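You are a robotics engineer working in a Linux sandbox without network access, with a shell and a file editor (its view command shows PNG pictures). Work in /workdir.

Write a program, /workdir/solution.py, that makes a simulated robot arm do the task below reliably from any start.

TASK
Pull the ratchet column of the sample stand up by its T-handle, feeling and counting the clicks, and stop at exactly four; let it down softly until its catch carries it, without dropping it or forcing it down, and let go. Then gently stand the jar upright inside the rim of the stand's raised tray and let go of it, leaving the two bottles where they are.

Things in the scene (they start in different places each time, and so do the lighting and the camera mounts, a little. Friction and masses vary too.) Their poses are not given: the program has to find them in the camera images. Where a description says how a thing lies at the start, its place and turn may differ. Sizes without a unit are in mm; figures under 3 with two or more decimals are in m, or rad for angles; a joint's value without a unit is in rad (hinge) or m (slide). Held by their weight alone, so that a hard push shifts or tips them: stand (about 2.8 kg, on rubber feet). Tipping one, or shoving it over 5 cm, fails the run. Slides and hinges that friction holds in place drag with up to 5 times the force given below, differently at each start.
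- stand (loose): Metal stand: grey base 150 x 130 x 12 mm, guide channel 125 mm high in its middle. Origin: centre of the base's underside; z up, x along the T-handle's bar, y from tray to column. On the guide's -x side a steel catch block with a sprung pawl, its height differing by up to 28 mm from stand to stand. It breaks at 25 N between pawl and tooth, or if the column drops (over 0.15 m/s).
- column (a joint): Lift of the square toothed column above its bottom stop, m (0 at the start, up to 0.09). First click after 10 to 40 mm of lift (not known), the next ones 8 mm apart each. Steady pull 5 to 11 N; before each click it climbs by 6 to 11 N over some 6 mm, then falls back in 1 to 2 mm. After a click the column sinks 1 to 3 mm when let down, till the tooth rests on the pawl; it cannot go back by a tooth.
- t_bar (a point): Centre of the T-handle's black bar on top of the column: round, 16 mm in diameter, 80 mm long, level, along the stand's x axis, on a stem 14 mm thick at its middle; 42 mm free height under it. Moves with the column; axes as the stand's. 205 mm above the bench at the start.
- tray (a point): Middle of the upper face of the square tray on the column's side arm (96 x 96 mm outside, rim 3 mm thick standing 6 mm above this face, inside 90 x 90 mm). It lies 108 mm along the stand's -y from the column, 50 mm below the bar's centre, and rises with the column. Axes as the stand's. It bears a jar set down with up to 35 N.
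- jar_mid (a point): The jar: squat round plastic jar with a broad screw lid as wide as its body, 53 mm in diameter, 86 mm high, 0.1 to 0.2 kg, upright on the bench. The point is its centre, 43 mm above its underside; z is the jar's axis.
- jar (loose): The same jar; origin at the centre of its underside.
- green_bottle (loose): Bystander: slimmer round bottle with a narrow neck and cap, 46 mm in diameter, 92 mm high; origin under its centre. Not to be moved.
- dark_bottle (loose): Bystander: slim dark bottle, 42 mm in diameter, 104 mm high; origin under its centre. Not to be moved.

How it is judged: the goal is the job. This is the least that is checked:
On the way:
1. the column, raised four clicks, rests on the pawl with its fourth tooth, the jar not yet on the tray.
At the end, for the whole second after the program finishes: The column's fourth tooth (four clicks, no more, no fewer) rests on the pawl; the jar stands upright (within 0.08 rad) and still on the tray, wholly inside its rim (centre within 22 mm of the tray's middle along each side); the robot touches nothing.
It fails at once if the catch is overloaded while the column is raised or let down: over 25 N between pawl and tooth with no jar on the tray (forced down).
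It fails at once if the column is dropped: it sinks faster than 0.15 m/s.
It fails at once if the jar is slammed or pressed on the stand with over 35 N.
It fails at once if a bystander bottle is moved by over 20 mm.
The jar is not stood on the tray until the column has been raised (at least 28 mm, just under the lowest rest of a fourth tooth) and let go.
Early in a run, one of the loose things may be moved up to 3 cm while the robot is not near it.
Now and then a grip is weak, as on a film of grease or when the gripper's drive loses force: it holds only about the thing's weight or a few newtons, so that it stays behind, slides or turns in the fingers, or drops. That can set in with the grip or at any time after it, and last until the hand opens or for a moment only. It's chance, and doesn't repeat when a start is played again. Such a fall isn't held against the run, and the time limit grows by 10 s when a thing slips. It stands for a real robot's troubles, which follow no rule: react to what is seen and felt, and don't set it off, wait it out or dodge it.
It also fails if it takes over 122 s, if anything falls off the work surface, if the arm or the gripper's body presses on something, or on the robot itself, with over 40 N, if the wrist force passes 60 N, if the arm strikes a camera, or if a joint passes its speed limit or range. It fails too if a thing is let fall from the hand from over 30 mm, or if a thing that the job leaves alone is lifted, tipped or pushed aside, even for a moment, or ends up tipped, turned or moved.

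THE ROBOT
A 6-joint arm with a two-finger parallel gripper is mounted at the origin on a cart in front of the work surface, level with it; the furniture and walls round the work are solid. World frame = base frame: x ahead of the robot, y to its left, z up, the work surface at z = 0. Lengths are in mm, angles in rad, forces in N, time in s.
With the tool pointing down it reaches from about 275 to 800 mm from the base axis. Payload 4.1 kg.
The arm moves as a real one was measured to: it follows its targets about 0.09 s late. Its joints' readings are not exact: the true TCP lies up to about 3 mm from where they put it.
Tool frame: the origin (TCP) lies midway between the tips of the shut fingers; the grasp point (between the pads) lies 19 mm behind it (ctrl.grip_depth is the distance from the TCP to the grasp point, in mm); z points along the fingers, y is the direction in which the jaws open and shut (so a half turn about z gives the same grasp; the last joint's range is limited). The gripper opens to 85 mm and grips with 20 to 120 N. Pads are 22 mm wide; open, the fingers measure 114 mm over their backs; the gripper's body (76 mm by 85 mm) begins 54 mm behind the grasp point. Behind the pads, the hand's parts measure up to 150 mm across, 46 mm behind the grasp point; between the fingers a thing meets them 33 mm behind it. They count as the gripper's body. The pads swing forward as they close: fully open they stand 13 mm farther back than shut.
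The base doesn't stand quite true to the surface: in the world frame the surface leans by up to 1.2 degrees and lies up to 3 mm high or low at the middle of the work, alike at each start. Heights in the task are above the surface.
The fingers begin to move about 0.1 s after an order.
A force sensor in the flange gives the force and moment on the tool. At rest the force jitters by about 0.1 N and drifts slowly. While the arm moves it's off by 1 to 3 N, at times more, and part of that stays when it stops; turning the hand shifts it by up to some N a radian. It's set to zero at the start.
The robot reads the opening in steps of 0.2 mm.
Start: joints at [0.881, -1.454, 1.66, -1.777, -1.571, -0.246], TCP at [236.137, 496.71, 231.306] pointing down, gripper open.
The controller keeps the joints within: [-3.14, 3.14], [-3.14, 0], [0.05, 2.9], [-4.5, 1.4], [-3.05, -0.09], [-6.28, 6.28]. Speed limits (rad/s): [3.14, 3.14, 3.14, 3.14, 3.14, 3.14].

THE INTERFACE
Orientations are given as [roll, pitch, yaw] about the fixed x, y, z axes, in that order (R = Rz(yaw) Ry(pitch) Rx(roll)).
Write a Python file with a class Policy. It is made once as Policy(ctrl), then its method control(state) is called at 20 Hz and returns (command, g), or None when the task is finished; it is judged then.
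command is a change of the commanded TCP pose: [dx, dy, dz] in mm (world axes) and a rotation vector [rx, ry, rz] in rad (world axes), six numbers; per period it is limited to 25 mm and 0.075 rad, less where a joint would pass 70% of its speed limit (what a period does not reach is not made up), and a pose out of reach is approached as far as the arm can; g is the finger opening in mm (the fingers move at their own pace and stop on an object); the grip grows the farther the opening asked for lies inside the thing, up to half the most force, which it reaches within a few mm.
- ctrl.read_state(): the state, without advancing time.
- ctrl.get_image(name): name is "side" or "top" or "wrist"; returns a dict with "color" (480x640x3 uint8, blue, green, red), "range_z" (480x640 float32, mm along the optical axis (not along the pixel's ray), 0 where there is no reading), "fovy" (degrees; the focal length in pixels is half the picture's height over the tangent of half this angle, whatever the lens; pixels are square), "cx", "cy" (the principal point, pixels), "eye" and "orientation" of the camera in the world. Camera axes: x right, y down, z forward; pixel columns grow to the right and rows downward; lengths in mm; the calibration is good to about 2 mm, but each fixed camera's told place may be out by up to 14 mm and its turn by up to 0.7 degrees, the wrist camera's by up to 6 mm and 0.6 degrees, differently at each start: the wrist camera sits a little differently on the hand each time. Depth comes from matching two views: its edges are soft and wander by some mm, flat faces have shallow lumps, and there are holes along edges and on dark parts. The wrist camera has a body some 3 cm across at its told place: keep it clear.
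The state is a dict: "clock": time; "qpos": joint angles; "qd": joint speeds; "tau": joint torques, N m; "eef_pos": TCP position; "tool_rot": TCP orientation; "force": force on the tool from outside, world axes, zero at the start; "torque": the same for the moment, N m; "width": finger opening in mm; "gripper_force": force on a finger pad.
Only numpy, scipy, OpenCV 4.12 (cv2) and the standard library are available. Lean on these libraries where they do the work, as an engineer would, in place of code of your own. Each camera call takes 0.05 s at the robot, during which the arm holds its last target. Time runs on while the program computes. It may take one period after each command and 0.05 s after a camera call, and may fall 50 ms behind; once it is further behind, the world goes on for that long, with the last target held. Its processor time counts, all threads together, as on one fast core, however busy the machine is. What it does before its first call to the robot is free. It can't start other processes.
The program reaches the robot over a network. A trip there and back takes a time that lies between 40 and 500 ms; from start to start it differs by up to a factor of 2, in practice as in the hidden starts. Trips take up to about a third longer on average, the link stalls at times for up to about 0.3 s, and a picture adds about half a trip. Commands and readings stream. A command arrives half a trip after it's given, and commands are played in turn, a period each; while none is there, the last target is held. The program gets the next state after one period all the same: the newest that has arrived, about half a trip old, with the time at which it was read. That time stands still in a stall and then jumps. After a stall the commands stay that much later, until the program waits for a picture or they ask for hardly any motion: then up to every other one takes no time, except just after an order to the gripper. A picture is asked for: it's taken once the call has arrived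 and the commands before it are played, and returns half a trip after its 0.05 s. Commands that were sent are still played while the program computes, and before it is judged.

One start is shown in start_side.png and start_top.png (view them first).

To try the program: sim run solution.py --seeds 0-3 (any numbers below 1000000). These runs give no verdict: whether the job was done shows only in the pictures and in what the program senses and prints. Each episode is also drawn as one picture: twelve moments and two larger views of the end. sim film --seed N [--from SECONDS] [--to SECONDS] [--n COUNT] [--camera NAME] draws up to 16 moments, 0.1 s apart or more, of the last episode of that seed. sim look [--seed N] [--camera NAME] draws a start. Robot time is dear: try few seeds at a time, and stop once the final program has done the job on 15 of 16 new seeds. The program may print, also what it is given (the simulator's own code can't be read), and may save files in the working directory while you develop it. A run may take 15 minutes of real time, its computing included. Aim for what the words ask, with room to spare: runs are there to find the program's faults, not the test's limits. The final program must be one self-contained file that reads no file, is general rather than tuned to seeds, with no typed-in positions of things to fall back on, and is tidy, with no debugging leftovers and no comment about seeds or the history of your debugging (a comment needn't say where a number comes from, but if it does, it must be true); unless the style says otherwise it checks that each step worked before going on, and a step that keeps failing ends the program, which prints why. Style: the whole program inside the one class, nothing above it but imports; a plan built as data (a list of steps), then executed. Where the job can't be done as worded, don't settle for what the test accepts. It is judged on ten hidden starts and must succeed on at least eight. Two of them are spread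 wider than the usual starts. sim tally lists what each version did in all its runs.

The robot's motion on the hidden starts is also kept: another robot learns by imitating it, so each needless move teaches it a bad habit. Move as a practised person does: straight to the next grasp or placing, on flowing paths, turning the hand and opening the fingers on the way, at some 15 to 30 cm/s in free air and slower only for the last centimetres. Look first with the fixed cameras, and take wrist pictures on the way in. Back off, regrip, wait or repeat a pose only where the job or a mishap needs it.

View /workdir/start_side.png

View /workdir/start_top.png

```bash
cd /workdir; ls -la; sim --help; sim run --help; sim look --help; sim film --help; nproc; python3 -V
```

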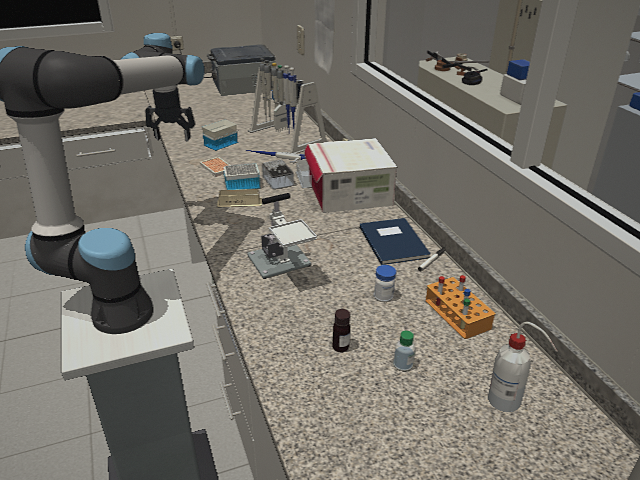

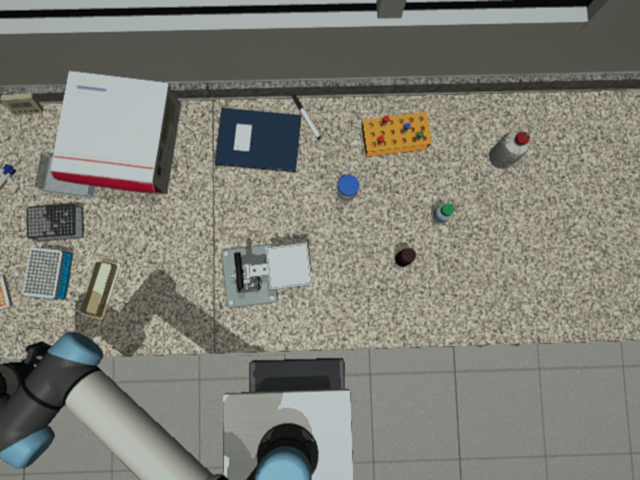

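```text
total 1004
drwxr-xr-x  3 agent agent   4096 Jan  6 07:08 .
drwxr-xr-x 23 root  root    4096 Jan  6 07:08 ..
drwxr-xr-x  2 agent agent   4096 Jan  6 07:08 pics
-rw-r--r--  1 agent agent 541939 Jan  1  1970 start_side.png
-rw-r--r--  1 agent agent 470415 Jan  1  1970 start_top.png
usage: sim [-h] {run,look,film,tally} ...

positional arguments:
  {run,look,film,tally}

options:
  -h, --help            show this help message and exit
usage: sim run [-h] [--seeds SEEDS] [--film] program

positional arguments:
  program

options:
  -h, --help     show this help message and exit
  --seeds SEEDS
  --film
usage: sim look [-h] [--seed SEED] [--camera CAMERA]

options:
  -h, --help       show this help message and exit
  --seed SEED
  --camera CAMERA
usage: sim film [-h] [--seed SEED] [--from START] [--to STOP] [--n N]
                [--camera CAMERA]

options:
  -h, --help       show this help message and exit
  --seed SEED
  --from START
  --to STOP
  --n N
  --camera CAMERA
4
Python 3.13.15
```

```bash
cd /workdir; mkdir -p data; cat > probe.py <<'E'
import numpy as np, pickle, time, os
class Policy:
    def __init__(s, ctrl):
        s.c=ctrl; s.n=0
    def control(s, st):
        d={'st':st}
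        for n in ('top','side','wrist'):
            d[n]=s.c.get_image(n); print(n, s.c.read_state()['clock'])
        k=len(os.listdir('/workdir/data'))
        pickle.dump(d,open('/workdir/data/p_%d.pkl'%time.time_ns(),'wb'))
        print(st); print({n:{k:v for k,v in d[n].items() if k not in('color','range_z')} for n in ('top','side','wrist')}, s.c.grip_depth, dir(s.c))
        return None
E
time sim run probe.py --seeds 0-5; ls data pics
```

```text
seed 0: ran (2.43 s)
  peaks (forces smoothed over 0.04 s; joint_speed as a share of its limit): {'wrist_N': 0.02, 'joint_speed': 0.0}
  printed:
    top 0.2833
    side 0.65
    wrist 1.0167
    {'clock': 0.0, 'qpos': array([ 0.880884, -1.453512,  1.660032, -1.777296, -1.5708  , -0.246132]), 'qd': array([ 0.00095872, -0.00041381, -0.00145565, -0.00105295, -0.00105191,
           -0.00014554]), 'tau': array([-3.11194305e-01, -2.76002318e+01, -2.27125959e+01, -2.53109830e+00,
           -1.42190480e-02,  2.08814123e-03]), 'eef_pos': array([236.13681014, 496.69578217, 231.29665076]), 'tool_rot': array([-3.14159126e+00,  2.06091810e-05,  1.12701600e+00]), 'force': array([0., 0., 0.]), 'torque': array([-7.81701398e-05, -1.09987884e-03,  6.65328149e-04]), 'gripper_force': 0.0, 'width': 85.34}
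    {'top': {'fovy': 45.37208882039496, 'cx': 324.4871646411001, 'cy': 240.29689112010303, 'eye': array([ 374.66070319,  -63.47532482, 1446.64443073]), 'orientation': array([-3.03847773, -0.00364521, -1.5738032 ])}, 'side': {'fovy': 45.53846474246763, 'cx': 317.14242861030175, 'cy': 243.48673232904187, 'eye': array([   59.98263113, -1237.85905104,   939.99986552]), 'orientation': array([-2.15479797,  0.03509644, -0.37772239])}, 'wrist': {'fovy': 59.9447652304973, 'cx': 317.9681452378162, 'cy': 233.68166427851878, 'eye': array([272.84332481, 561.52913149, 376.26898009]), 'orientation': array([ 2.84871174e+00,  5.39907623e-04, -4.44022258e-01])}} 18.700000000000003 ['MotionError', '__class__', '__delattr__', '__dict__', '__dir__', '__doc__', '__eq__', '__format__', '__ge__', '__getattribute__', '__getstate__', '__gt__', '__hash__', '__init__', '__init_subclass__', '__le__', '__lt__', '__module__', '__ne__', '__new__', '__reduce__', '__reduce_ex__', '__repr__', '__setattr__', '__sizeof__', '__str__', '__subclasshook__', '__weakref__', 'get_image', 'grip_depth', 'read_state']
seed 1: ran (2.23 s)
  peaks (forces smoothed over 0.04 s; joint_speed as a share of its limit): {'wrist_N': 0.02, 'joint_speed': 0.0}
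  printed:
    top 0.225
    side 0.5333
    wrist 0.8333
    {'clock': 0.0, 'qpos': array([ 0.880908, -1.453488,  1.660008, -1.777308, -1.5708  , -0.246096]), 'qd': array([-0.00018945,  0.00039558, -0.00121076, -0.00043103,  0.00214312,
            0.0013032 ]), 'tau': array([-3.10064104e-01, -2.76070661e+01, -2.27100164e+01, -2.53032431e+00,
           -8.45979846e-03,  4.85682303e-03]), 'eef_pos': array([236.13342464, 496.71179323, 231.29665703]), 'tool_rot': array([3.14159112e+00, 8.97078027e-06, 1.12700400e+00]), 'force': array([0., 0., 0.]), 'torque': array([0.01274822, 0.00849832, 0.00480367]), 'gripper_force': 0.0, 'width': 85.34}
    {'top': {'fovy': 45.37208882039496, 'cx': 324.4871646411001, 'cy': 240.29689112010303, 'eye': array([ 364.43174659,  -71.17177771, 1435.93186056]), 'orientation': array([-3.06232922e+00, -2.18795709e-03, -1.58974339e+00])}, 'side': {'fovy': 45.53846474246763, 'cx': 317.14242861030175, 'cy': 243.48673232904187, 'eye': array([   78.03601157, -1233.64157012,   963.96915169]), 'orientation': array([-2.18772791,  0.02000372, -0.36610578])}, 'wrist': {'fovy': 59.9447652304973, 'cx': 317.9681452378162, 'cy': 233.68166427851878, 'eye': array([272.85581251, 561.52191821, 376.27633597]), 'orientation': array([ 2.84871173e+00,  5.39860144e-04, -4.44022134e-01])}} 18.700000000000003 ['MotionError', '__class__', '__delattr__', '__dict__', '__dir__', '__doc__', '__eq__', '__format__', '__ge__', '__getattribute__', '__getstate__', '__gt__', '__hash__', '__init__', '__init_subclass__', '__le__', '__lt__', '__module__', '__ne__', '__new__', '__reduce__', '__reduce_ex__', '__repr__', '__setattr__', '__sizeof__', '__str__', '__subclasshook__', '__weakref__', 'get_image', 'grip_depth', 'read_state']
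seed 2: ran (2.17 s)
  peaks (forces smoothed over 0.04 s; joint_speed as a share of its limit): {'wrist_N': 0.02, 'joint_speed': 0.0}
  printed:
    top 0.2083
    side 0.5
    wrist 0.7833
    {'clock': 0.0, 'qpos': array([ 0.880932, -1.453488,  1.66002 , -1.777296, -1.570812, -0.246072]), 'qd': array([-0.00039651, -0.00064107,  0.00126293,  0.00023713,  0.0013386 ,
           -0.00136641]), 'tau': array([-3.11175582e-01, -2.76116602e+01, -2.27127996e+01, -2.53120220e+00,
           -1.37461364e-02, -3.75083260e-03]), 'eef_pos': array([236.11924413, 496.70956704, 231.28965316]), 'tool_rot': array([3.14158533e+00, 3.51709395e-05, 1.12700400e+00]), 'force': array([0., 0., 0.]), 'torque': array([-0.0001957 ,  0.00185204,  0.00139661]), 'gripper_force': 0.0, 'width': 85.34}
    {'top': {'fovy': 45.37208882039496, 'cx': 324.4871646411001, 'cy': 240.29689112010303, 'eye': array([ 358.10671041,  -82.43177863, 1473.83298702]), 'orientation': array([-3.03802585,  0.00557969, -1.60141428])}, 'side': {'fovy': 45.53846474246763, 'cx': 317.14242861030175, 'cy': 243.48673232904187, 'eye': array([   85.29187689, -1233.77428103,   960.39655728]), 'orientation': array([-2.14395939,  0.02098971, -0.36416669])}, 'wrist': {'fovy': 59.9447652304973, 'cx': 317.9681452378162, 'cy': 233.68166427851878, 'eye': array([272.8666437 , 561.51509034, 376.28292568]), 'orientation': array([ 2.84871163e+00,  5.39889213e-04, -4.44022220e-01])}} 18.700000000000003 ['MotionError', '__class__', '__delattr__', '__dict__', '__dir__', '__doc__', '__eq__', '__format__', '__ge__', '__getattribute__', '__getstate__', '__gt__', '__hash__', '__init__', '__init_subclass__', '__le__', '__lt__', '__module__', '__ne__', '__new__', '__reduce__', '__reduce_ex__', '__repr__', '__setattr__', '__sizeof__', '__str__', '__subclasshook__', '__weakref__', 'get_image', 'grip_depth', 'read_state']
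seed 3: ran (2.33 s)
  peaks (forces smoothed over 0.04 s; joint_speed as a share of its limit): {'wrist_N': 0.02, 'joint_speed': 0.0}
  printed:
    top 0.2333
    side 0.575
    wrist 0.9333
    {'clock': 0.0, 'qpos': array([ 0.880908, -1.453488,  1.659996, -1.777296, -1.570776, -0.246096]), 'qd': array([-6.69942527e-04,  9.32474919e-04,  3.88787877e-04,  5.67646356e-04,
            4.52833268e-06, -9.76500049e-04]), 'tau': array([-3.15537695e-01, -2.76193787e+01, -2.27139737e+01, -2.52535506e+00,
           -1.12867379e-02, -7.43991244e-04]), 'eef_pos': array([236.12897746, 496.71671335, 231.30126113]), 'tool_rot': array([-3.14157091e+00,  3.12391348e-06,  1.12700400e+00]), 'force': array([0., 0., 0.]), 'torque': array([-0.01003597,  0.00157191,  0.00765067]), 'gripper_force': 0.0, 'width': 85.34}
    {'top': {'fovy': 45.37208882039496, 'cx': 324.4871646411001, 'cy': 240.29689112010303, 'eye': array([ 372.35564417,  -82.37621101, 1466.91493945]), 'orientation': array([-3.05500783, -0.0031623 , -1.58292936])}, 'side': {'fovy': 45.53846474246763, 'cx': 317.14242861030175, 'cy': 243.48673232904187, 'eye': array([   59.61118575, -1232.6630795 ,   958.75196903]), 'orientation': array([-2.16874638, -0.02063197, -0.35629206])}, 'wrist': {'fovy': 59.9447652304973, 'cx': 317.9681452378162, 'cy': 233.68166427851878, 'eye': array([272.84796203, 561.52159612, 376.27385189]), 'orientation': array([ 2.84871163e+00,  5.40030203e-04, -4.44022119e-01])}} 18.700000000000003 ['MotionError', '__class__', '__delattr__', '__dict__', '__dir__', '__doc__', '__eq__', '__format__', '__ge__', '__getattribute__', '__getstate__', '__gt__', '__hash__', '__init__', '__init_subclass__', '__le__', '__lt__', '__module__', '__ne__', '__new__', '__reduce__', '__reduce_ex__', '__repr__', '__setattr__', '__sizeof__', '__str__', '__subclasshook__', '__weakref__', 'get_image', 'grip_depth', 'read_state']
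seed 4: ran (2.2 s)
  peaks (forces smoothed over 0.04 s; joint_speed as a share of its limit): {'wrist_N': 0.02, 'joint_speed': 0.0}
  printed:
    top 0.225
    side 0.525
    wrist 0.8167
    {'clock': 0.0, 'qpos': array([ 0.880908, -1.453488,  1.660008, -1.777284, -1.570788, -0.246096]), 'qd': array([-5.30180173e-05,  4.96063443e-04, -2.65184374e-04, -1.10305922e-03,
           -4.33805511e-04,  2.49414444e-04]), 'tau': array([-3.12084503e-01, -2.76157040e+01, -2.27139971e+01, -2.52913539e+00,
           -1.84071256e-02, -2.84860836e-03]), 'eef_pos': array([236.12671794, 496.70882019, 231.29425717]), 'tool_rot': array([-3.14157670e+00,  2.93242485e-05,  1.12700400e+00]), 'force': array([0., 0., 0.]), 'torque': array([ 0.0017803 , -0.00332976,  0.01558163]), 'gripper_force': 0.0, 'width': 85.34}
    {'top': {'fovy': 45.37208882039496, 'cx': 324.4871646411001, 'cy': 240.29689112010303, 'eye': array([ 368.19116373,  -74.14306129, 1429.00106596]), 'orientation': array([-3.03606921, -0.0066049 , -1.6087908 ])}, 'side': {'fovy': 45.53846474246763, 'cx': 317.14242861030175, 'cy': 243.48673232904187, 'eye': array([   66.69219897, -1235.12356942,   964.87494015]), 'orientation': array([-2.16364562, -0.00428178, -0.36121645])}, 'wrist': {'fovy': 59.9447652304973, 'cx': 317.9681452378162, 'cy': 233.68166427851878, 'eye': array([272.85873079, 561.52285887, 376.27685109]), 'orientation': array([ 2.84871175e+00,  5.39940031e-04, -4.44022208e-01])}} 18.700000000000003 ['MotionError', '__class__', '__delattr__', '__dict__', '__dir__', '__doc__', '__eq__', '__format__', '__ge__', '__getattribute__', '__getstate__', '__gt__', '__hash__', '__init__', '__init_subclass__', '__le__', '__lt__', '__module__', '__ne__', '__new__', '__reduce__', '__reduce_ex__', '__repr__', '__setattr__', '__sizeof__', '__str__', '__subclasshook__', '__weakref__', 'get_image', 'grip_depth', 'read_state']
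seed 5: ran (2.38 s)
  peaks (forces smoothed over 0.04 s; joint_speed as a share of its limit): {'wrist_N': 0.02, 'joint_speed': 0.0}
  printed:
    top 0.2583
    side 0.6167
    wrist 0.9667
    {'clock': 0.0, 'qpos': array([ 0.880908, -1.453512,  1.660008, -1.77732 , -1.570788, -0.24612 ]), 'qd': array([ 0.00057962,  0.0018552 , -0.00060239, -0.00184386,  0.00084426,
           -0.00017165]), 'tau': array([-3.11568980e-01, -2.76252562e+01, -2.27192173e+01, -2.52673323e+00,
           -1.98059493e-02,  2.42983617e-03]), 'eef_pos': array([236.13193884, 496.71514742, 231.31065892]), 'tool_rot': array([-3.14159132e+00, -2.88680376e-05,  1.12702800e+00]), 'force': array([0., 0., 0.]), 'torque': array([-0.01499562, -0.00527413, -0.00127934]), 'gripper_force': 0.0, 'width': 85.34}
    {'top': {'fovy': 45.37208882039496, 'cx': 324.4871646411001, 'cy': 240.29689112010303, 'eye': array([ 345.45812983,  -75.33044846, 1461.59859279]), 'orientation': array([-3.02869506, -0.0042732 , -1.595941  ])}, 'side': {'fovy': 45.53846474246763, 'cx': 317.14242861030175, 'cy': 243.48673232904187, 'eye': array([   84.49064238, -1244.64294799,   954.24769372]), 'orientation': array([-2.14974161,  0.02633429, -0.34271019])}, 'wrist': {'fovy': 59.9447652304973, 'cx': 317.9681452378162, 'cy': 233.68166427851878, 'eye': array([272.85789078, 561.5189469 , 376.27835013]), 'orientation': array([ 2.84871174e+00,  5.40005452e-04, -4.44022100e-01])}} 18.700000000000003 ['MotionError', '__class__', '__delattr__', '__dict__', '__dir__', '__doc__', '__eq__', '__format__', '__ge__', '__getattribute__', '__getstate__', '__gt__', '__hash__', '__init__', '__init_subclass__', '__le__', '__lt__', '__module__', '__ne__', '__new__', '__reduce__', '__reduce_ex__', '__repr__', '__setattr__', '__sizeof__', '__str__', '__subclasshook__', '__weakref__', 'get_image', 'grip_depth', 'read_state']
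6 run
data:
p_1799219392637550732.pkl
p_1799219392896364592.pkl
p_1799219393166042949.pkl
p_1799219395683597763.pkl
p_1799219413360586104.pkl
p_1799219413692185364.pkl

pics:

real	0m59.209s
user	0m0.081s
sys	0m0.010s
```

```bash
cd /workdir; cat > v.py <<'E'
import pickle,glob,numpy as np,cv2
from scipy.spatial.transform import Rotation as Ro
def cloud(im):
    f=240/np.tan(np.radians(im['fovy'])/2); v,u=np.mgrid[:480,:640]; z=im['range_z']
    P=np.dstack([(u-im['cx'])/f*z,(v-im['cy'])/f*z,z])
    return P@Ro.from_euler('xyz',im['orientation']).as_matrix().T+im['eye']
def hmap(im,lo=-20,hi=260):
    P=cloud(im); h=cv2.applyColorMap(np.clip((P[...,2]-lo)/(hi-lo)*255,0,255).astype(np.uint8),cv2.COLORMAP_TURBO); h[im['range_z']==0]=0; return h
if __name__=='__main__':
    D=[pickle.load(open(f,'rb')) for f in sorted(glob.glob('data/p_*'))]
    for n,sl in (('top',np.s_[80:380,140:540]),('side',np.s_[130:430,160:560])):
        rows=[np.hstack([d[n]['color'][sl],hmap(d[n])[sl]]) for d in D]
        cv2.imwrite(n+'.png',np.hstack([np.vstack(rows[:3]),np.vstack(rows[3:])]))
    cv2.imwrite('w.png',np.hstack([D[0]['wrist']['color'],hmap(D[0]['wrist'])]))
E
python3 v.py
```

View /workdir/top.png

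View /workdir/side.png

View /workdir/w.png

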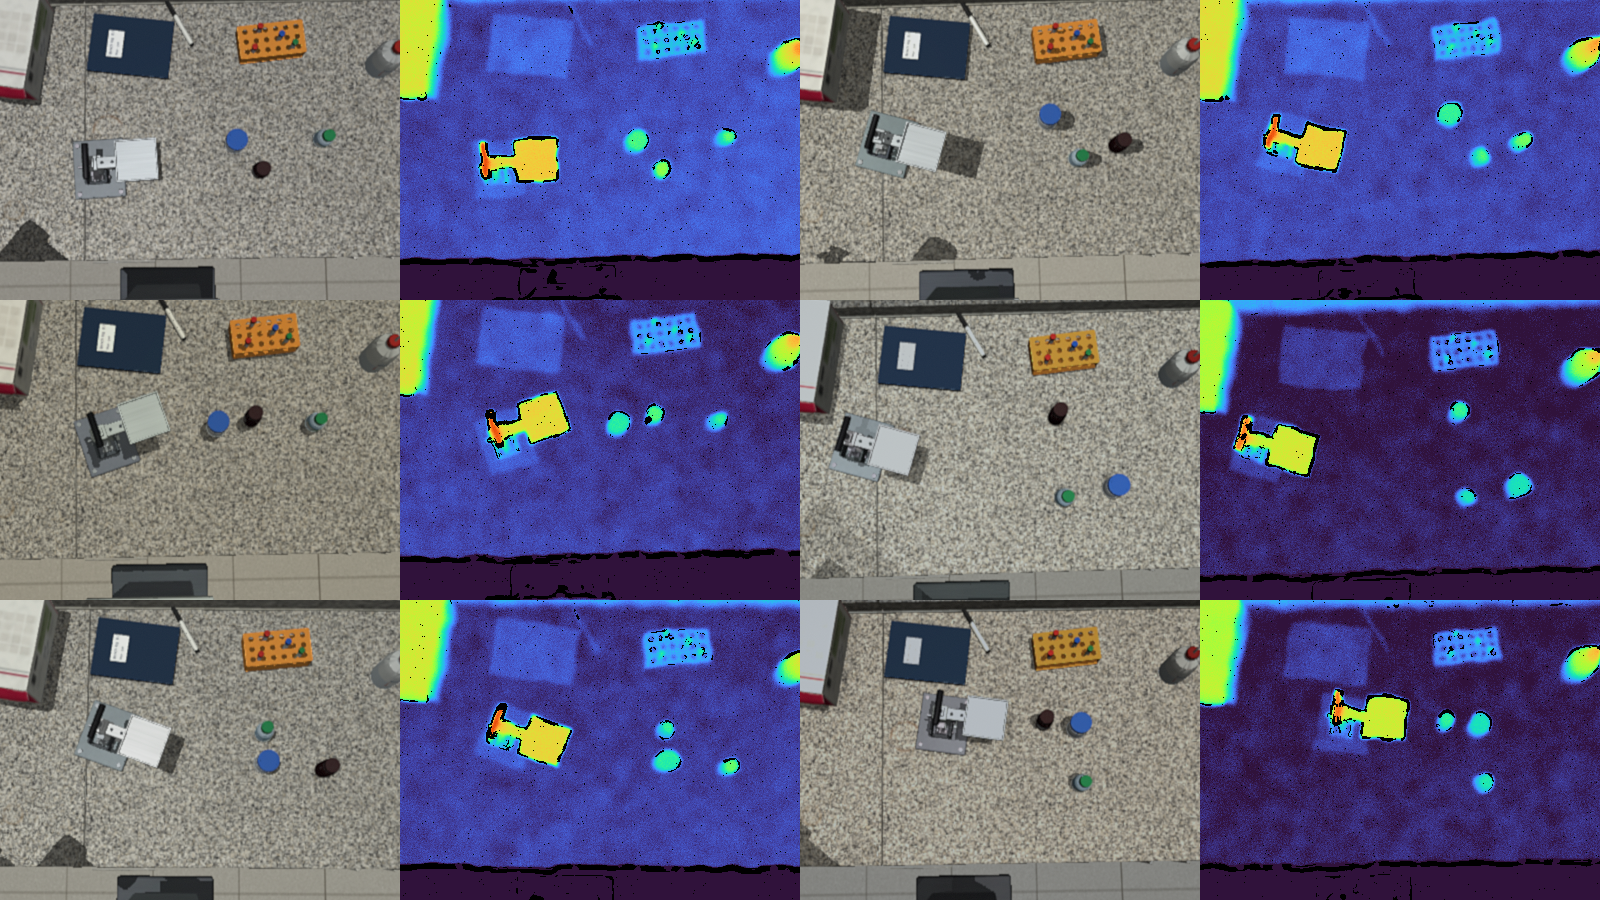

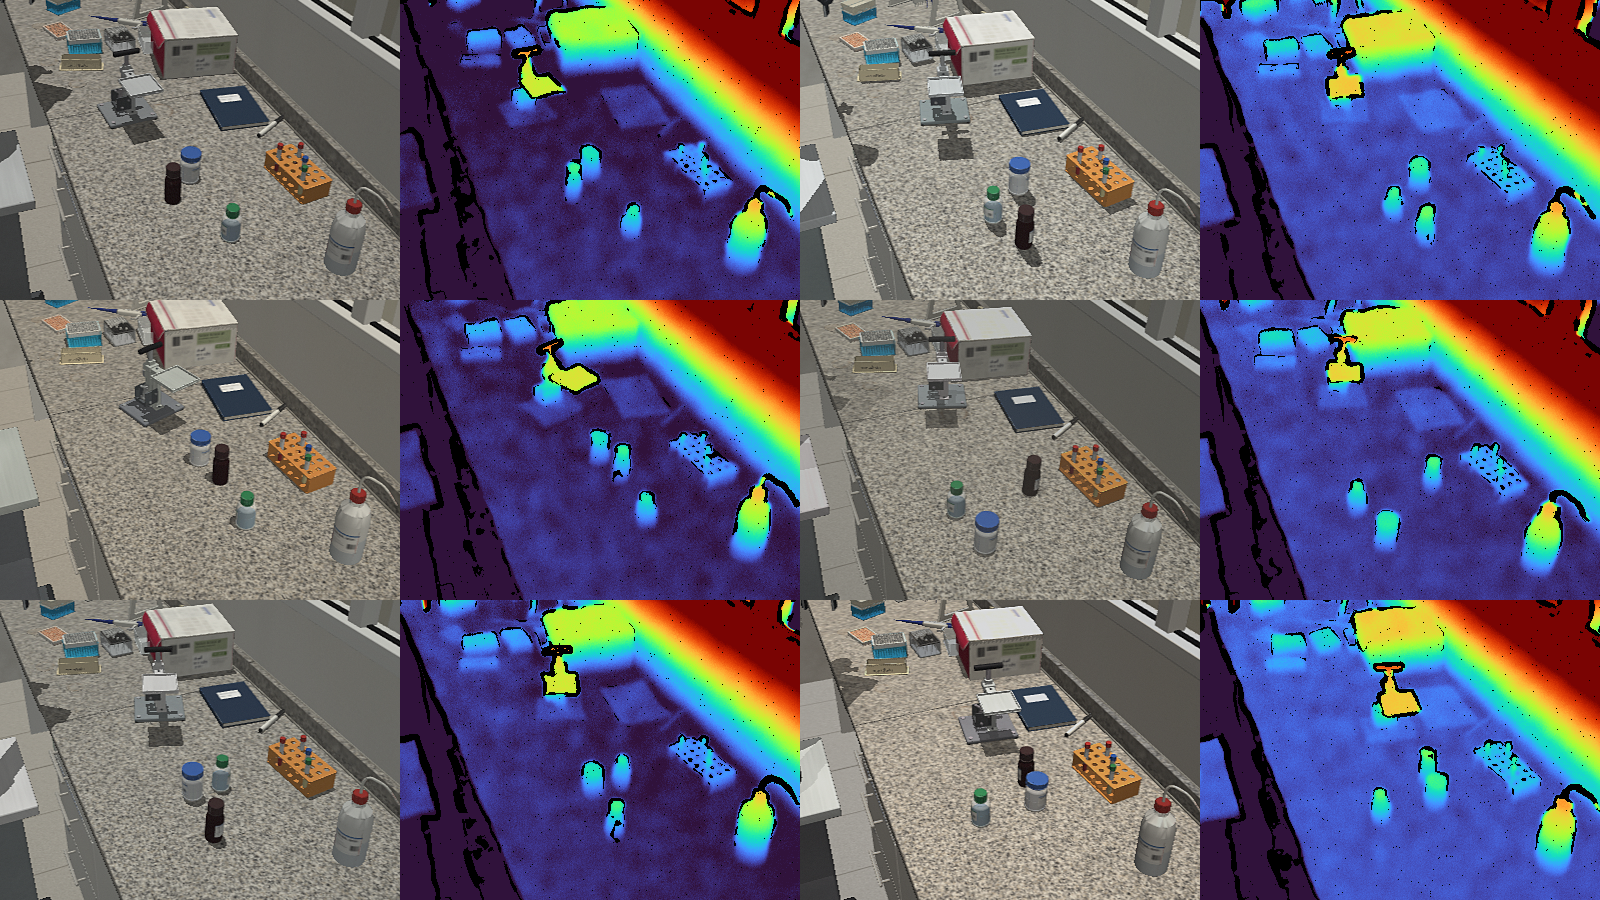

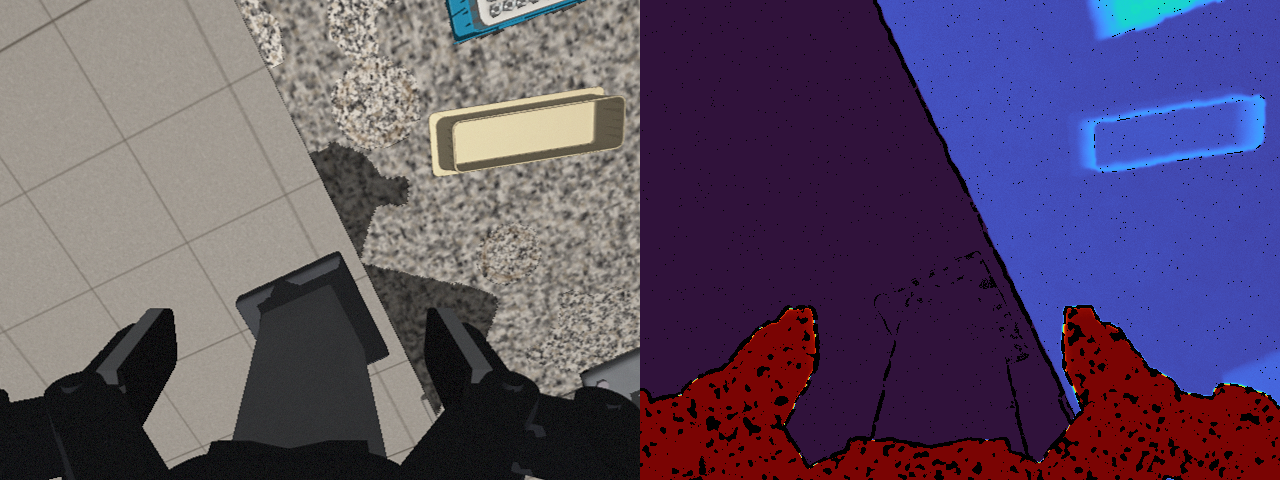

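```bash
cd /workdir; cat > a.py <<'E'
from v import *
np.set_printoptions(precision=2,suppress=True)
D=[pickle.load(open(f,'rb')) for f in sorted(glob.glob('data/p_*'))]
ims=[]
for d in D:
    st=d['st']; R=Ro.from_euler('xyz',st['tool_rot']).as_matrix(); w=d['wrist']
    T=(cloud(w)-st['eef_pos'])@R; ok=(w['range_z']>0)&(w['range_z']<200)
    print('cam',(w['eye']-st['eef_pos'])@R, end=' ')
    for s in(-1,1):
        m=ok&(T[...,2]>-40)&(T[...,1]*s>25)
        p=T[m]; print(len(p),np.median(p,0),np.percentile(p[:,2],97).round(1),np.percentile(abs(p[:,1]),3).round(1),end=' | ')
    print()
    for n in('top','side','wrist'):
        P=cloud(d[n]); m=(d[n]['range_z']>0)&(P[...,0]>330)&(P[...,0]<750)&(abs(P[...,1])<(500 if n!='wrist' else 900))&(abs(P[...,2])<40); p=P[m][::5]
        k=np.ones(len(p),bool)
        for t in(15,8,5,4):
            A=np.c_[p[:,:2]-[500,0],np.ones(len(p))]; c=np.linalg.lstsq(A[k],p[k,2],rcond=None)[0]; r=p[:,2]-A@c; k=abs(r)<t
        print('    ',n,np.degrees(c[:2]),c[2].round(1),r[k].std().round(2))
    c=w['color'][280:420]; c=np.clip(c*2.5,0,255).astype(np.uint8)
    x=cv2.applyColorMap(np.clip((T[280:420,:,0]+5)*8,0,255).astype(np.uint8),cv2.COLORMAP_TURBO); x[~ok[280:420]]=0
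    ims.append(np.hstack([c,x]))
cv2.imwrite('w.png',np.vstack(ims))
E
python3 a.py
```

View /workdir/w.png

```text
cam [  74.29    5.33 -144.97] 2351 [  5.07 -44.04 -31.66] -1.1 43.2 | 1833 [  6.01  42.78 -31.43] 0.6 41.4 | 
     top [-0.8  -0.56] 3.2 2.17
     side [-0.21 -0.74] -16.8 2.03
     wrist [-0.93  0.08] 0.4 1.15
cam [  74.3     5.34 -144.98] 2725 [  2.33 -48.37 -30.73] -4.7 47.4 | 2180 [  4.93  39.14 -30.82] -0.8 37.3 | 
     top [-0.75  0.39] -3.7 2.14
     side [-0.83 -0.32] -13.2 2.06
     wrist [-0.83  0.04] -1.4 1.12
cam [  74.31    5.31 -144.97] 2287 [  2.25 -42.41 -30.87] -8.1 41.6 | 2301 [  3.14  44.38 -30.96] -1.1 43.3 | 
     top [-0.76 -0.02] -3.1 2.14
     side [-1.17  0.24] -10.6 2.02
     wrist [-1.1   0.23] -3.4 1.15
cam [  74.3     5.36 -145.  ] 2716 [  1.13 -43.27 -29.94] -6.7 42.4 | 2253 [  2.36  44.01 -30.57] 0.6 41.9 | 
     top [-0.32  0.12] 1.0 2.15
     side [-0.03  0.34] 2.0 2.09
     wrist [-0.35  0.01] 2.0 1.13
cam [  74.3     5.34 -144.98] 3071 [  6.54 -44.24 -28.94] -3.2 43.3 | 2530 [  8.79  42.58 -27.8 ] 5.4 41.2 | 
     top [-0.95 -0.01] -15.0 2.12
     side [-0.85  0.27] -4.0 2.04
     wrist [-0.83 -0.01] -6.1 1.13
cam [  74.3     5.35 -144.97] 2756 [  9.3  -42.93 -28.73] -2.5 42.2 | 2462 [ 10.37  43.92 -29.26] -0.2 42.9 | 
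     top [-0.67 -0.11] -14.2 2.14
     side [-0.35  0.25] 7.2 2.02
     wrist [-0.55  0.11] -4.9 1.14
```

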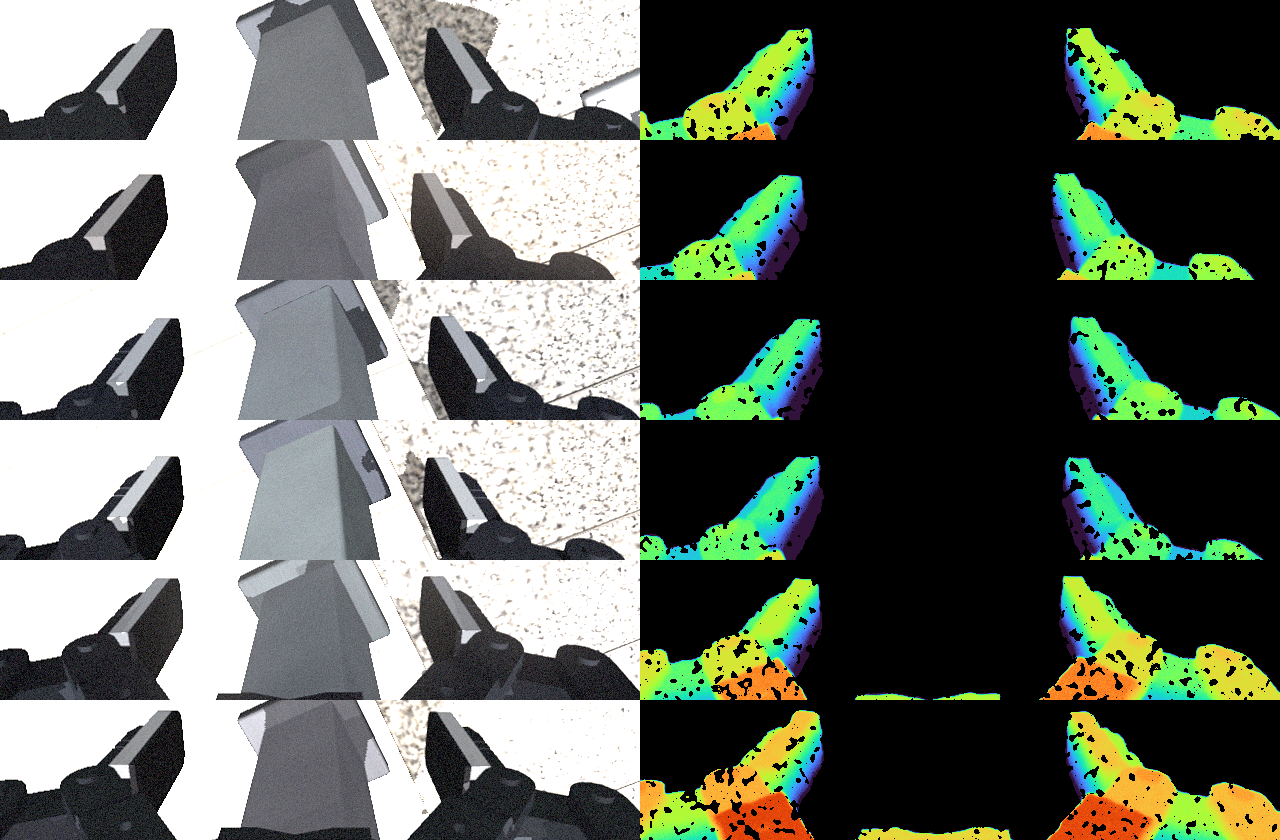

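```bash
cd /workdir; cat > base.py <<'E'
import cv2
import numpy as np
from scipy import ndimage
from scipy.spatial.transform import Rotation


class Policy:
    DT = 0.05
    def __init__(self, ctrl):
        self.ctrl = ctrl
        self.state = ctrl.read_state()
        self.pos = np.array(self.state["eef_pos"], float)
        self.rot = Rotation.from_euler("xyz", self.state["tool_rot"])
        self.yaw = self.state["tool_rot"][2]
        self.opening = 85.0
        self.run = self.execute()

    def control(self, state):
        self.state = state
        return next(self.run, None)

    def command(self, pos=None, yaw=None):
        pos = self.pos if pos is None else np.array(pos, float)
        self.yaw = self.yaw if yaw is None else yaw
        rot = Rotation.from_euler("xyz", [np.pi, 0, self.yaw])
        change = np.r_[pos - self.pos, (rot * self.rot.inv()).as_rotvec()]
        self.pos, self.rot = pos, rot
        return change, self.opening

    def move(self, goal, yaw=None, T=2):
        p0,y0=self.pos.copy(),self.yaw; yaw=y0 if yaw is None else yaw
        n=int(T/self.DT)
        for i in range(1,n+1):
            s=i/n; s=s*s*(3-2*s)
            yield self.command(p0+(np.array(goal)-p0)*s,y0+(yaw-y0)*s)

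    @staticmethod
    def cloud(im):
        f=240/np.tan(np.radians(im['fovy'])/2); v,u=np.mgrid[:480,:640]; z=im['range_z']
        P=np.dstack([(u-im['cx'])/f*z,(v-im['cy'])/f*z,z])
        return P@Rotation.from_euler('xyz',im['orientation']).as_matrix().T+im['eye']
    def coarse(self, im):
        P=self.cloud(im); ok=im['range_z']>0
        m=ok&(P[...,0]>330)&(P[...,0]<750)&(abs(P[...,1])<500)&(abs(P[...,2])<40); p=P[m][::9]
        k=np.ones(len(p),bool); A=np.c_[p[:,:2],np.ones(len(p))]
        for t in(15,8,5,4):
            c=np.linalg.lstsq(A[k],p[k,2],rcond=None)[0]; k=abs(p[:,2]-A@c)<t
        H=P[...,2]-P[...,:2]@c[:2]-c[2]
        m=ndimage.binary_closing(ok&(abs(H-157)<15)); m=ndimage.binary_opening(m,np.ones((17,17)))&ok
        L,n=ndimage.label(m)
        for i in range(1,n+1):
            q=P[L==i][:,:2].astype(np.float32); ce,sz,a=cv2.minAreaRect(q)
            if min(sz)>70 and max(sz)<125:
                b=P[ok&(abs(H-205)<20)][:,:2]; b=b[np.linalg.norm(b-ce,axis=1)<140]; 
                if len(b)>20: tray=np.array(ce); bar=np.median(b,0)
        hsv=cv2.cvtColor(im['color'],cv2.COLOR_BGR2HSV)
        m=ok&(abs(H-86)<14)&(abs(hsv[...,0].astype(int)-110)<12)&(hsv[...,1]>100)
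        L,n=ndimage.label(m); i=np.argmax(np.bincount(L.ravel())[1:])+1
        jar=P[L==i].mean(0)
        d=bar-tray
        return bar,np.arctan2(d[1],d[0])-np.pi/2,jar
E
cat base.py > probe.py; cat >> probe.py <<'E'
    def execute(s):
        import pickle,time
        d={'top':s.ctrl.get_image('top')}
        bar,yaw,jar=s.coarse(d['top']); print(bar,yaw,jar)
        yield from s.move([*bar,275],yaw)
        d['bar']=s.ctrl.get_image('wrist'); d['bar_st']=s.ctrl.read_state(); d['bar_cmd']=(s.pos,s.yaw)
        for i in range(10): yield s.command()
        d['bar2']=s.ctrl.get_image('wrist'); d['bar2_st']=s.ctrl.read_state()
        yield from s.move([*jar[:2],275],0,1.5)
        yield from s.move([*jar[:2],160],0,1)
        d['jar']=s.ctrl.get_image('wrist'); d['jar_st']=s.ctrl.read_state(); d['jar_cmd']=(s.pos,s.yaw)
        pickle.dump(d,open('/workdir/data/q_%d.pkl'%time.time_ns(),'wb'))
E
sim run probe.py --seeds 6-9
cat > b.py <<'E'
from v import *
D=[pickle.load(open(f,'rb')) for f in sorted(glob.glob('data/q_*'))]
cv2.imwrite('w.png',cv2.resize(np.vstack([np.hstack([d['bar']['color'],hmap(d['bar'],130,230),d['jar']['color'],hmap(d['jar'],-10,120)]) for d in D]),None,fx=.75,fy=.75,interpolation=cv2.INTER_AREA))
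for d in D: print(d['bar']['eye'],d['bar2']['eye'],d['bar_st']['eef_pos'],d['bar_cmd'])
E
python3 b.py
```

View /workdir/w.png

```text
seed 6: ran (8.49 s, 0.33 s of it while the program computed)
  peaks (forces smoothed over 0.04 s; joint_speed as a share of its limit): {'wrist_N': 1.88, 'joint_speed': 0.36}
  printed:
    [427.17501309 169.30329647] -0.06437296340106236 [ 516.38656319 -458.77734225   90.47388255]
seed 7: ran (8.17 s, 0.55 s of it while the program computed)
  peaks (forces smoothed over 0.04 s; joint_speed as a share of its limit): {'wrist_N': 1.04, 'joint_speed': 0.23}
  printed:
    [544.5900858  150.61300378] -0.1443718882981564 [ 592.51277404 -198.61527138   80.59292505]
seed 8: ran (8.39 s, 0.61 s of it while the program computed)
  peaks (forces smoothed over 0.04 s; joint_speed as a share of its limit): {'wrist_N': 3.09, 'joint_speed': 0.35}
  printed:
    [488.94252068 176.32428956] 0.21108936603285122 [ 401.98190576 -494.09122531   86.65131646]
seed 9: ran (8.29 s, 0.78 s of it while the program computed)
  peaks (forces smoothed over 0.04 s; joint_speed as a share of its limit): {'wrist_N': 1.02, 'joint_speed': 0.28}
  printed:
    [479.67601251  54.53662897] 0.26425229840215825 [ 603.79891864 -191.56276091   78.96805051]
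seed 6 drawn, picture: /workdir/pics/film_10_6.png
seed 7 drawn, picture: /workdir/pics/film_10_7.png
seed 8 drawn, picture: /workdir/pics/film_10_8.png
seed 9 drawn, picture: /workdir/pics/film_10_9.png
4 run
[499.95078779 161.64461029 419.68485457] [500.96519383 159.21086353 419.96483295] [427.17675933 169.28100511 274.97343939] (array([427.17501309, 169.30329647, 275.        ]), np.float64(-0.06437296340106236))
[551.34387236  71.71672976 419.68610198] [552.82057711  68.80393485 419.98685639] [479.65760121  54.58349328 274.93026625] (array([479.67601251,  54.53662897, 275.        ]), np.float64(0.26425229840215825))
[615.6796953  137.13394583 419.68953695] [617.34036795 134.62373313 419.97527789] [544.58274097 150.57633677 274.92119539] (array([544.5900858 , 150.61300378, 275.        ]), np.float64(-0.1443718882981564))
[561.20932993 188.89117039 419.67222855] [562.71418543 186.65654579 419.96435939] [488.95382825 176.30014365 274.95615483] (array([488.94252068, 176.32428956, 275.        ]), np.float64(0.21108936603285122))
```

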